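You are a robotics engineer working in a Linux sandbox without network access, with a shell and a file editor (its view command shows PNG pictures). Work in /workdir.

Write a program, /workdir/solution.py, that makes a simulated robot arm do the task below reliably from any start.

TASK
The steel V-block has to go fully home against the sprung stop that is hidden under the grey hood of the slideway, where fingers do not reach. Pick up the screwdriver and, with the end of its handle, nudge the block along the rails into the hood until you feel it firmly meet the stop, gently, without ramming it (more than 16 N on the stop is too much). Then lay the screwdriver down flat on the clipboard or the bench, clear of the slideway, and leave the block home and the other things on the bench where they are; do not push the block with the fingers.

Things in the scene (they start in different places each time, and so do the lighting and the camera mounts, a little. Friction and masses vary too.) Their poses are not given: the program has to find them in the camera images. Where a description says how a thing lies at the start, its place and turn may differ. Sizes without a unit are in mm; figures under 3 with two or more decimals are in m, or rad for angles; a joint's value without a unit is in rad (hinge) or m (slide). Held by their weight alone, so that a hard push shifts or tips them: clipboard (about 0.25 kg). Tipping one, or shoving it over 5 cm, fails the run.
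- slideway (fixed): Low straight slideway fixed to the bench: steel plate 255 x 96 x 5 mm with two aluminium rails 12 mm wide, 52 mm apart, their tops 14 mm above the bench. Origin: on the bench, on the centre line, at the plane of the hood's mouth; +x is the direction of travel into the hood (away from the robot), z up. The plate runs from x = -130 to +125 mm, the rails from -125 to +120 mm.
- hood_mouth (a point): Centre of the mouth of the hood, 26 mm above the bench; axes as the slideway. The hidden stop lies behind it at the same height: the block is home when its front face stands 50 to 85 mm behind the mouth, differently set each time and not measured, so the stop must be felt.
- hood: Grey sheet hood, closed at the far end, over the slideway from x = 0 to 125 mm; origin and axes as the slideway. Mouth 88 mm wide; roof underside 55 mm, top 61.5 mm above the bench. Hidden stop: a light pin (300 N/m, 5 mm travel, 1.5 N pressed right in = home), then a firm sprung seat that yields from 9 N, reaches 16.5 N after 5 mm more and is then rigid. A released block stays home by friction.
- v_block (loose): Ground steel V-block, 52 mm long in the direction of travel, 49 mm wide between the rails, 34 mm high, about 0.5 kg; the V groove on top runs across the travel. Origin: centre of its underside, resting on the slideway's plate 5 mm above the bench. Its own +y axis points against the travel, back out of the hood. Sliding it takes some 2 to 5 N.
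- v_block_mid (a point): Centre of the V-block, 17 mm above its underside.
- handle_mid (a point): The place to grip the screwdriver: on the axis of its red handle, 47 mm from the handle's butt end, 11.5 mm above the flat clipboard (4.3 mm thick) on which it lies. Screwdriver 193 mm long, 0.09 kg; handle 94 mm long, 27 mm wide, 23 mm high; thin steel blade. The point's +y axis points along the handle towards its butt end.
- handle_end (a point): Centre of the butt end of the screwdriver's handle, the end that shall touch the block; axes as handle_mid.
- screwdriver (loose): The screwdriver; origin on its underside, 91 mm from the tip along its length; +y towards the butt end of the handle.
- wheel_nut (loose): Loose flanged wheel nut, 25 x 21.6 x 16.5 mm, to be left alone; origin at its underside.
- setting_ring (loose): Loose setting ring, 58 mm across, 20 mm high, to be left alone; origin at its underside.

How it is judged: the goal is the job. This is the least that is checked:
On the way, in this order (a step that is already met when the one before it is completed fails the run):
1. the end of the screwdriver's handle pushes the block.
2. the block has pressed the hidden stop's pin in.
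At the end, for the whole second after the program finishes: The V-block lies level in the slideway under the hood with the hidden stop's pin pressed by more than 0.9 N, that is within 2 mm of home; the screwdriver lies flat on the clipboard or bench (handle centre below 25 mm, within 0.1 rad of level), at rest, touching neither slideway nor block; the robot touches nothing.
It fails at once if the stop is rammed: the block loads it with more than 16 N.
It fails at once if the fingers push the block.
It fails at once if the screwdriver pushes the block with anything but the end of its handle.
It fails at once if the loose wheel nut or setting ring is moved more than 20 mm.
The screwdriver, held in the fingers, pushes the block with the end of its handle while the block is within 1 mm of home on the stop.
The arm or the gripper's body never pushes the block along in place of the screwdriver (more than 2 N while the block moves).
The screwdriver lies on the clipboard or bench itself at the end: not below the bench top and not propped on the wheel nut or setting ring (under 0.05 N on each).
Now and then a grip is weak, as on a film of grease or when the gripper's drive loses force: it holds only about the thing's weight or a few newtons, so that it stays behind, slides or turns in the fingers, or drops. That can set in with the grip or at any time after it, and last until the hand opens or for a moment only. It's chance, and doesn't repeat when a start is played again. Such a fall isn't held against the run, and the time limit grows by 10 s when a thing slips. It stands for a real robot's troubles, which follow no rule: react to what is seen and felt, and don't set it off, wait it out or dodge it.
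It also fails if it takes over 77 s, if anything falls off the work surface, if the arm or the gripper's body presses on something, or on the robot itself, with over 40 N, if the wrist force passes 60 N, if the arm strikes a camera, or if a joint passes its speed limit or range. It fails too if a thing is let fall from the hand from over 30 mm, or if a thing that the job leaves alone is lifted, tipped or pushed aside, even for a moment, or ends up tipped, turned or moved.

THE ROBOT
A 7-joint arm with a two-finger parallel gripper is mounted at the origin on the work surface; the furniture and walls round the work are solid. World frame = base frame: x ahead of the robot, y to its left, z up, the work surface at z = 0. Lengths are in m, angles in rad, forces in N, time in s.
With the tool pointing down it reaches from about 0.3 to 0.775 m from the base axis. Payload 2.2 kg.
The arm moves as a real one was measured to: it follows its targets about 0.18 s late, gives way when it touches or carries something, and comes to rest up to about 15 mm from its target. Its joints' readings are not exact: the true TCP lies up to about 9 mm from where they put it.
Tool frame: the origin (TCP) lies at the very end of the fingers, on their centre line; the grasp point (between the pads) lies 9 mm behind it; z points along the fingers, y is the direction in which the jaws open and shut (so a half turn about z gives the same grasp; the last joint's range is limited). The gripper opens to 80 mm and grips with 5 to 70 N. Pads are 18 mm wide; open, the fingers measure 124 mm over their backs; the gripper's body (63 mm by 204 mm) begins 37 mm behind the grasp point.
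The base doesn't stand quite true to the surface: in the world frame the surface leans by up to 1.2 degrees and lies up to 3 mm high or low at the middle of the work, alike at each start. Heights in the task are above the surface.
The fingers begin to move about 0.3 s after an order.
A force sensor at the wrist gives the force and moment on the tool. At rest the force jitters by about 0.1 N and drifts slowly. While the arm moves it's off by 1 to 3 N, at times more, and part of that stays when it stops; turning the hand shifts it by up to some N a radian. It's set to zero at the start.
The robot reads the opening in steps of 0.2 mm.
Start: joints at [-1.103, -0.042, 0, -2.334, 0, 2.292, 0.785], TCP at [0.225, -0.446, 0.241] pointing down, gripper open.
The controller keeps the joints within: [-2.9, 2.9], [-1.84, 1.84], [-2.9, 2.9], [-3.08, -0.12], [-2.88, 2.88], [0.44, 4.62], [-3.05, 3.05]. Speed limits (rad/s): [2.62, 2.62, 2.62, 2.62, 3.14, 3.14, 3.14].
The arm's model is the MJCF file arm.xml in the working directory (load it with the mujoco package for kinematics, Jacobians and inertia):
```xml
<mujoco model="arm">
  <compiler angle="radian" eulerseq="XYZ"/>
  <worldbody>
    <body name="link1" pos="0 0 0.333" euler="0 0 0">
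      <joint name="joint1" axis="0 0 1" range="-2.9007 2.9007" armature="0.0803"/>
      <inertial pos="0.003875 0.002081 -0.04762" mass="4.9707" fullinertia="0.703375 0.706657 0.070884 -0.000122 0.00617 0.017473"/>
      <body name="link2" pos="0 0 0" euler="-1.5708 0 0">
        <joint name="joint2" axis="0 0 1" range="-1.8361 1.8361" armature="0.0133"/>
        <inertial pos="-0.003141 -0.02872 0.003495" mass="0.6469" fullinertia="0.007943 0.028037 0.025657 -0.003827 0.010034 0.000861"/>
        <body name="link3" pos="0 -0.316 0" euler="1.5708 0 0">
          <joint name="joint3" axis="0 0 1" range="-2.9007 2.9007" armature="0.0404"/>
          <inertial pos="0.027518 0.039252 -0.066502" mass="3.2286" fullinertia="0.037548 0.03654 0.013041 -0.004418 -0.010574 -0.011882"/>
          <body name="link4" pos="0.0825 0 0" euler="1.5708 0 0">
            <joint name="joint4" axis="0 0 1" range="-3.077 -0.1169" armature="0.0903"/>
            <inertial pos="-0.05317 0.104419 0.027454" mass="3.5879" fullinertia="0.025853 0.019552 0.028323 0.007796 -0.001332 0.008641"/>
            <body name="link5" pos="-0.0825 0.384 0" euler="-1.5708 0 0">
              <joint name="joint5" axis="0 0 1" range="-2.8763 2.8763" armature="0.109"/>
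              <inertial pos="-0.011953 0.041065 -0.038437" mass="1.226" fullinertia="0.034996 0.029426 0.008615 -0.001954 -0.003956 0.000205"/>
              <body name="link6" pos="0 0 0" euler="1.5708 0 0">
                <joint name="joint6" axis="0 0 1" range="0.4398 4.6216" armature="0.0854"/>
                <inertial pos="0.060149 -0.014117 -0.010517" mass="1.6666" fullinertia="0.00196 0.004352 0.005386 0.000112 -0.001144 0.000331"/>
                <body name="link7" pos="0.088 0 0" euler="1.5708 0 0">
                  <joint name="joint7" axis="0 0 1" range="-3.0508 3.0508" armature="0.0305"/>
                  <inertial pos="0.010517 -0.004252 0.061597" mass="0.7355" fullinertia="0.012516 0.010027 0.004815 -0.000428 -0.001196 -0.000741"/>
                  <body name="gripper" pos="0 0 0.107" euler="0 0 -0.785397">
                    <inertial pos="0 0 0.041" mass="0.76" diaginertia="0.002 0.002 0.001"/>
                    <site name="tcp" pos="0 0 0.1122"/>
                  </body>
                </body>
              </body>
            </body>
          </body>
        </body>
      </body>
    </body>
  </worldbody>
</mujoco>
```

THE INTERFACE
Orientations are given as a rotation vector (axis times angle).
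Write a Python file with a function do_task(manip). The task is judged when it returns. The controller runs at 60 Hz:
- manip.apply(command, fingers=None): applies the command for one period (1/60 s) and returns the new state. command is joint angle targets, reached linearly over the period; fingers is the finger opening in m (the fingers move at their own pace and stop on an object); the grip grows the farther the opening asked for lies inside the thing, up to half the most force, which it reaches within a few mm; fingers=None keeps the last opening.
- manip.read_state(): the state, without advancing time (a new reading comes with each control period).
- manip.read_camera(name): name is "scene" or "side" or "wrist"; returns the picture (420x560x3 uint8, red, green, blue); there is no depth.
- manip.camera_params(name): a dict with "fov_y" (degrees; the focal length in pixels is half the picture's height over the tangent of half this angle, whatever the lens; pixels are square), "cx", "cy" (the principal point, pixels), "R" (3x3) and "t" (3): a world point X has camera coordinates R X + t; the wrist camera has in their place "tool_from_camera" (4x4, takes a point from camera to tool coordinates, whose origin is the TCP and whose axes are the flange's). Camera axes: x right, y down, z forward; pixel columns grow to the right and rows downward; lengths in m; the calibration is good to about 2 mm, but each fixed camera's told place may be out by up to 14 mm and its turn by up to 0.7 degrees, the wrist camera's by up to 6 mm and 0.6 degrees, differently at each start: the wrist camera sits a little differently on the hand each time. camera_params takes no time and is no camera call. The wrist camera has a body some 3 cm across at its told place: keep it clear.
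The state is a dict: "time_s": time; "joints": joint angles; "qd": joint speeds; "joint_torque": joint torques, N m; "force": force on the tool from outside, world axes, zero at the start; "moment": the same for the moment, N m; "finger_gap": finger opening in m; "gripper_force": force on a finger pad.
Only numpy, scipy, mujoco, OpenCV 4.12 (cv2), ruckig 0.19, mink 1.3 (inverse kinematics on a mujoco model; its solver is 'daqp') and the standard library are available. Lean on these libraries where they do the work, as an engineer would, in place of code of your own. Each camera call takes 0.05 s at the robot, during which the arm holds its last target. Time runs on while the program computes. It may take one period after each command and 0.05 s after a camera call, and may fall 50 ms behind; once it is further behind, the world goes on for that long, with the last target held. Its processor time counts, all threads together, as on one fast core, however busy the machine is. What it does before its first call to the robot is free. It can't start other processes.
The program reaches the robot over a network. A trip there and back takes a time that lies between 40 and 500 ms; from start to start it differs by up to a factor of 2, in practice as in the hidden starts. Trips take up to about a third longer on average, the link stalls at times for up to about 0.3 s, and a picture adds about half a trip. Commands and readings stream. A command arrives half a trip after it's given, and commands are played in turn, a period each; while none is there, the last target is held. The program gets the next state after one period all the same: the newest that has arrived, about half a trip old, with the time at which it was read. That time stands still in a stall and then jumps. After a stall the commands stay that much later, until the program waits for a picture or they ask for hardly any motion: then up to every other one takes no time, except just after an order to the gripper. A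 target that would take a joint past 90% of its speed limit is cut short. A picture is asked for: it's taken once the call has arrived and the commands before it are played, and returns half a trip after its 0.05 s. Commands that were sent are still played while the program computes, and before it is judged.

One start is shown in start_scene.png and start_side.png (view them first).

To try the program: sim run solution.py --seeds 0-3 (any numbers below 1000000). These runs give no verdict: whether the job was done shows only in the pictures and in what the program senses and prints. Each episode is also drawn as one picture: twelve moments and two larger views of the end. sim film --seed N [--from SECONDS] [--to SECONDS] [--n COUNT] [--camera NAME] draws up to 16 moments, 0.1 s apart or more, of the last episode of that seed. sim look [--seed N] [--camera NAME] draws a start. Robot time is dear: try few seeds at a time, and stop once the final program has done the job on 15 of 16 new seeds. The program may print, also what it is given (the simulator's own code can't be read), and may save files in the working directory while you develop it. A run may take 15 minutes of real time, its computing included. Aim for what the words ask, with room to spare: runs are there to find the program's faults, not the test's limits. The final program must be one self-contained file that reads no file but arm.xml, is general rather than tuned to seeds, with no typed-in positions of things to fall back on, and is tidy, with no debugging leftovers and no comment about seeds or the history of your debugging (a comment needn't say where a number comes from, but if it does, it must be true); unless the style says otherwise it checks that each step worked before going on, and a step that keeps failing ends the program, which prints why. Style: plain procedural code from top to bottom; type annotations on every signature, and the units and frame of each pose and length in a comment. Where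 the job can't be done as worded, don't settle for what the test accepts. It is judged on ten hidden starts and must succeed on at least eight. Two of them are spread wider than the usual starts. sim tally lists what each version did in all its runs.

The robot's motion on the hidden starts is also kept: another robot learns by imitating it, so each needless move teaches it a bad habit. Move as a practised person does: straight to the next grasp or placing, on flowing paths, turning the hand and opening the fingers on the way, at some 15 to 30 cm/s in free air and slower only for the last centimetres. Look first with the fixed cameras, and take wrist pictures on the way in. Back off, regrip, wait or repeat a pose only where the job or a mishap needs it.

View /workdir/start_scene.png

View /workdir/start_side.png

```bash
cd /workdir; ls -la; sim --help; sim run --help; sim look --help; sim film --help; nproc; python -V
```

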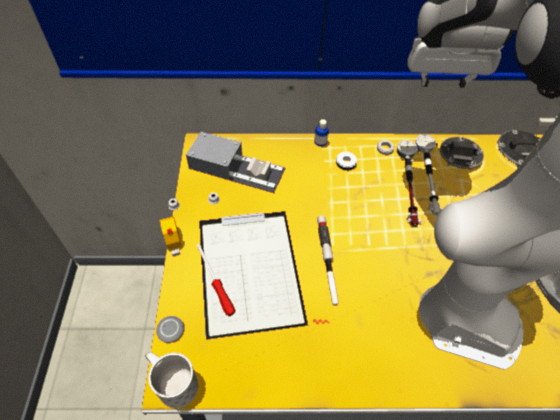

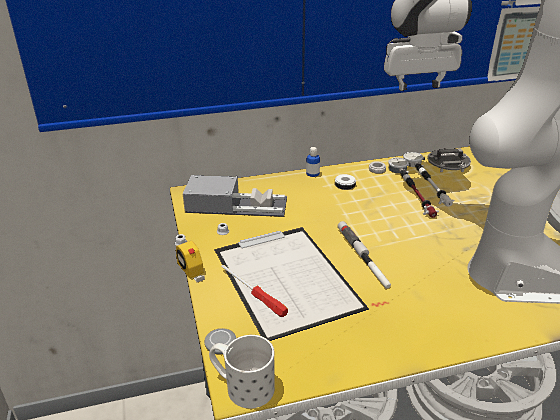

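```text
total 796
drwxr-xr-x  3 agent agent   4096 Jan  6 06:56 .
drwxr-xr-x 23 root  root    4096 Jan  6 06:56 ..
-rw-r--r--  1 agent agent   2542 Jan  1  1970 arm.xml
drwxr-xr-x  2 agent agent   4096 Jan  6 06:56 pics
-rw-r--r--  1 agent agent 380670 Jan  1  1970 start_scene.png
-rw-r--r--  1 agent agent 414772 Jan  1  1970 start_side.png
usage: sim [-h] {run,look,film,tally} ...

positional arguments:
  {run,look,film,tally}

options:
  -h, --help            show this help message and exit
usage: sim run [-h] [--seeds SEEDS] [--film] program

positional arguments:
  program

options:
  -h, --help     show this help message and exit
  --seeds SEEDS
  --film
usage: sim look [-h] [--seed SEED] [--camera CAMERA]

options:
  -h, --help       show this help message and exit
  --seed SEED
  --camera CAMERA
usage: sim film [-h] [--seed SEED] [--from START] [--to STOP] [--n N]
                [--camera CAMERA]

options:
  -h, --help       show this help message and exit
  --seed SEED
  --from START
  --to STOP
  --n N
  --camera CAMERA
4
Python 3.13.15
```

```bash
cd /workdir; for s in 0 1 2 3; do sim look --seed $s; done; sim look --seed 0 --camera wrist; ls pics; sim tally
```

```text
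picture: /workdir/pics/look_1.png
picture: /workdir/pics/look_2.png
picture: /workdir/pics/look_3.png
picture: /workdir/pics/look_4.png
picture: /workdir/pics/look_5.png
look_1.png
look_2.png
look_3.png
look_4.png
look_5.png
no runs yet
```

View /workdir/pics/look_1.png

View /workdir/pics/look_2.png

View /workdir/pics/look_5.png

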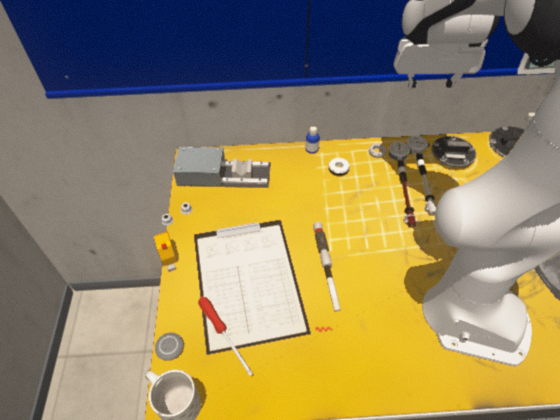

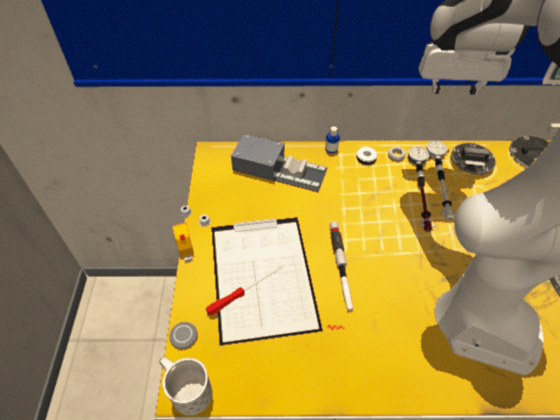

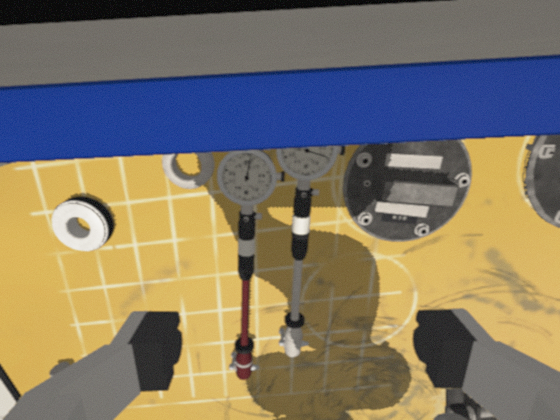

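```bash
cd /workdir; mkdir -p dev data; for s in $(seq 4 19); do sim look --seed $s >/dev/null; done; ls pics
cat > dev/probe0.py <<'E'
import numpy as np, pickle, time, os
def do_task(m):
    d={}
    s=m.read_state(); print(s)
    for c in ['scene','side','wrist']:
        d[c+'_p']=m.camera_params(c); print(c,d[c+'_p'])
        t=m.read_state()['time_s']
        d[c]=m.read_camera(c); print(t,m.read_state()['time_s'])
    for i in range(40):
        s2=m.apply(s['joints']); print(round(s2['time_s'],3),end=' ')
    print(s2)
    pickle.dump(d,open('/workdir/data/p0.pkl','wb'))
E
sim run dev/probe0.py --seeds 0
python - <<'E'
import cv2,numpy as np
ims=[cv2.imread(f'/workdir/pics/look_{i}.png')[100:400,120:420] for i in range(2,22) if i!=5][:16]
ims=[cv2.resize(i,None,fx=1.4,fy=1.4) for i in ims]
cv2.imwrite('/workdir/data/m.png',np.vstack([np.hstack(ims[i*4:i*4+4]) for i in range(4)]))
E
```

View /workdir/data/m.png

```text
look_1.png
look_10.png
look_11.png
look_12.png
look_13.png
look_14.png
look_15.png
look_16.png
look_17.png
look_18.png
look_19.png
look_2.png
look_20.png
look_21.png
look_3.png
look_4.png
look_5.png
look_6.png
look_7.png
look_8.png
look_9.png
seed 0: ran (2.68 s)
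  peaks (forces smoothed over 0.04 s; joint_speed as a share of its limit): {'wrist_N': 0.13, 'joint_speed': 0.0}
  printed:
    {'time_s': 0.0, 'joints': array([-1.10311581e+00, -4.27673124e-02,  1.30150478e-04, -2.33366557e+00,
            7.20920517e-08,  2.29234660e+00,  7.85429608e-01]), 'qd': array([-0.00084417, -0.00101033, -0.00056395, -0.0014227 , -0.00033341,
            0.00205082,  0.00065011]), 'joint_torque': array([  0.21238667, -26.83047364,   0.17794654,  20.34937098,
             0.46054447,   2.17465395,   0.13088227]), 'force': array([0., 0., 0.]), 'moment': array([-0.0024041 , -0.00155506, -0.00361615]), 'gripper_force': 0.0, 'finger_gap': 0.080496}
    scene {'fov_y': 50.3282540818228, 'cx': 274.41510176997764, 'cy': 206.3444437410402, 'R': array([[-0.89695197, -0.44206398, -0.0075232 ],
           [-0.33726841,  0.69512511, -0.63486306],
           [ 0.28587966, -0.56690434, -0.77258805]]), 't': array([0.38736413, 0.22810396, 0.99056314])}
    0.0 0.15
    side {'fov_y': 41.75359476842986, 'cx': 281.5866040913897, 'cy': 205.54644912927853, 'R': array([[-0.96882306, -0.24771545, -0.00435109],
           [-0.1206074 ,  0.48689464, -0.86509391],
           [ 0.21641565, -0.83759815, -0.50159107]]), 't': array([0.45124914, 0.12059339, 1.20020386])}
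    0.15 0.3667
    wrist {'fov_y': 66.71411440653968, 'cx': 275.9794092450162, 'cy': 208.50939230519447, 'tool_from_camera': array([[-7.46172526e-04, -9.44630782e-01, -3.28134316e-01,
             7.06408506e-02],
           [ 9.99999718e-01, -7.30768422e-04, -1.70253362e-04,
            -5.71273987e-03],
           [-7.89636300e-05, -3.28134350e-01,  9.44631061e-01,
            -9.18493316e-02],
           [ 0.00000000e+00,  0.00000000e+00,  0.00000000e+00,
             1.00000000e+00]])}
    0.3667 0.5917
    0.608 0.625 0.65 0.667 0.675 0.683 0.7 0.717 0.717 0.717 0.775 0.792 0.8 0.808 0.825 0.867 0.883 0.883 0.9 0.917 0.933 0.942 0.958 0.992 1.008 1.033 1.05 1.067 1.083 1.1 1.1 1.108 1.125 1.158 1.175 1.2 1.217 1.225 1.242 1.258 {'time_s': 1.2583, 'joints': array([-1.10310443e+00, -4.27551725e-02,  1.02249468e-04, -2.33366890e+00,
           -1.84534572e-05,  2.29240678e+00,  7.85404970e-01]), 'qd': array([-0.00036097,  0.00035519, -0.0001259 ,  0.00010738,  0.00075887,
           -0.0010615 , -0.0003019 ]), 'joint_torque': array([  0.22338187, -27.02656204,   0.17964589,  20.52939886,
             0.46200933,   2.22521168,   0.12710484]), 'force': array([ 0.03940358, -0.07014062, -0.08532224]), 'moment': array([-0.01063454, -0.00180414,  0.00085011]), 'gripper_force': 0.0, 'finger_gap': 0.080496}
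seed 0 drawn, picture: /workdir/pics/film_1_0.png
1 run
```

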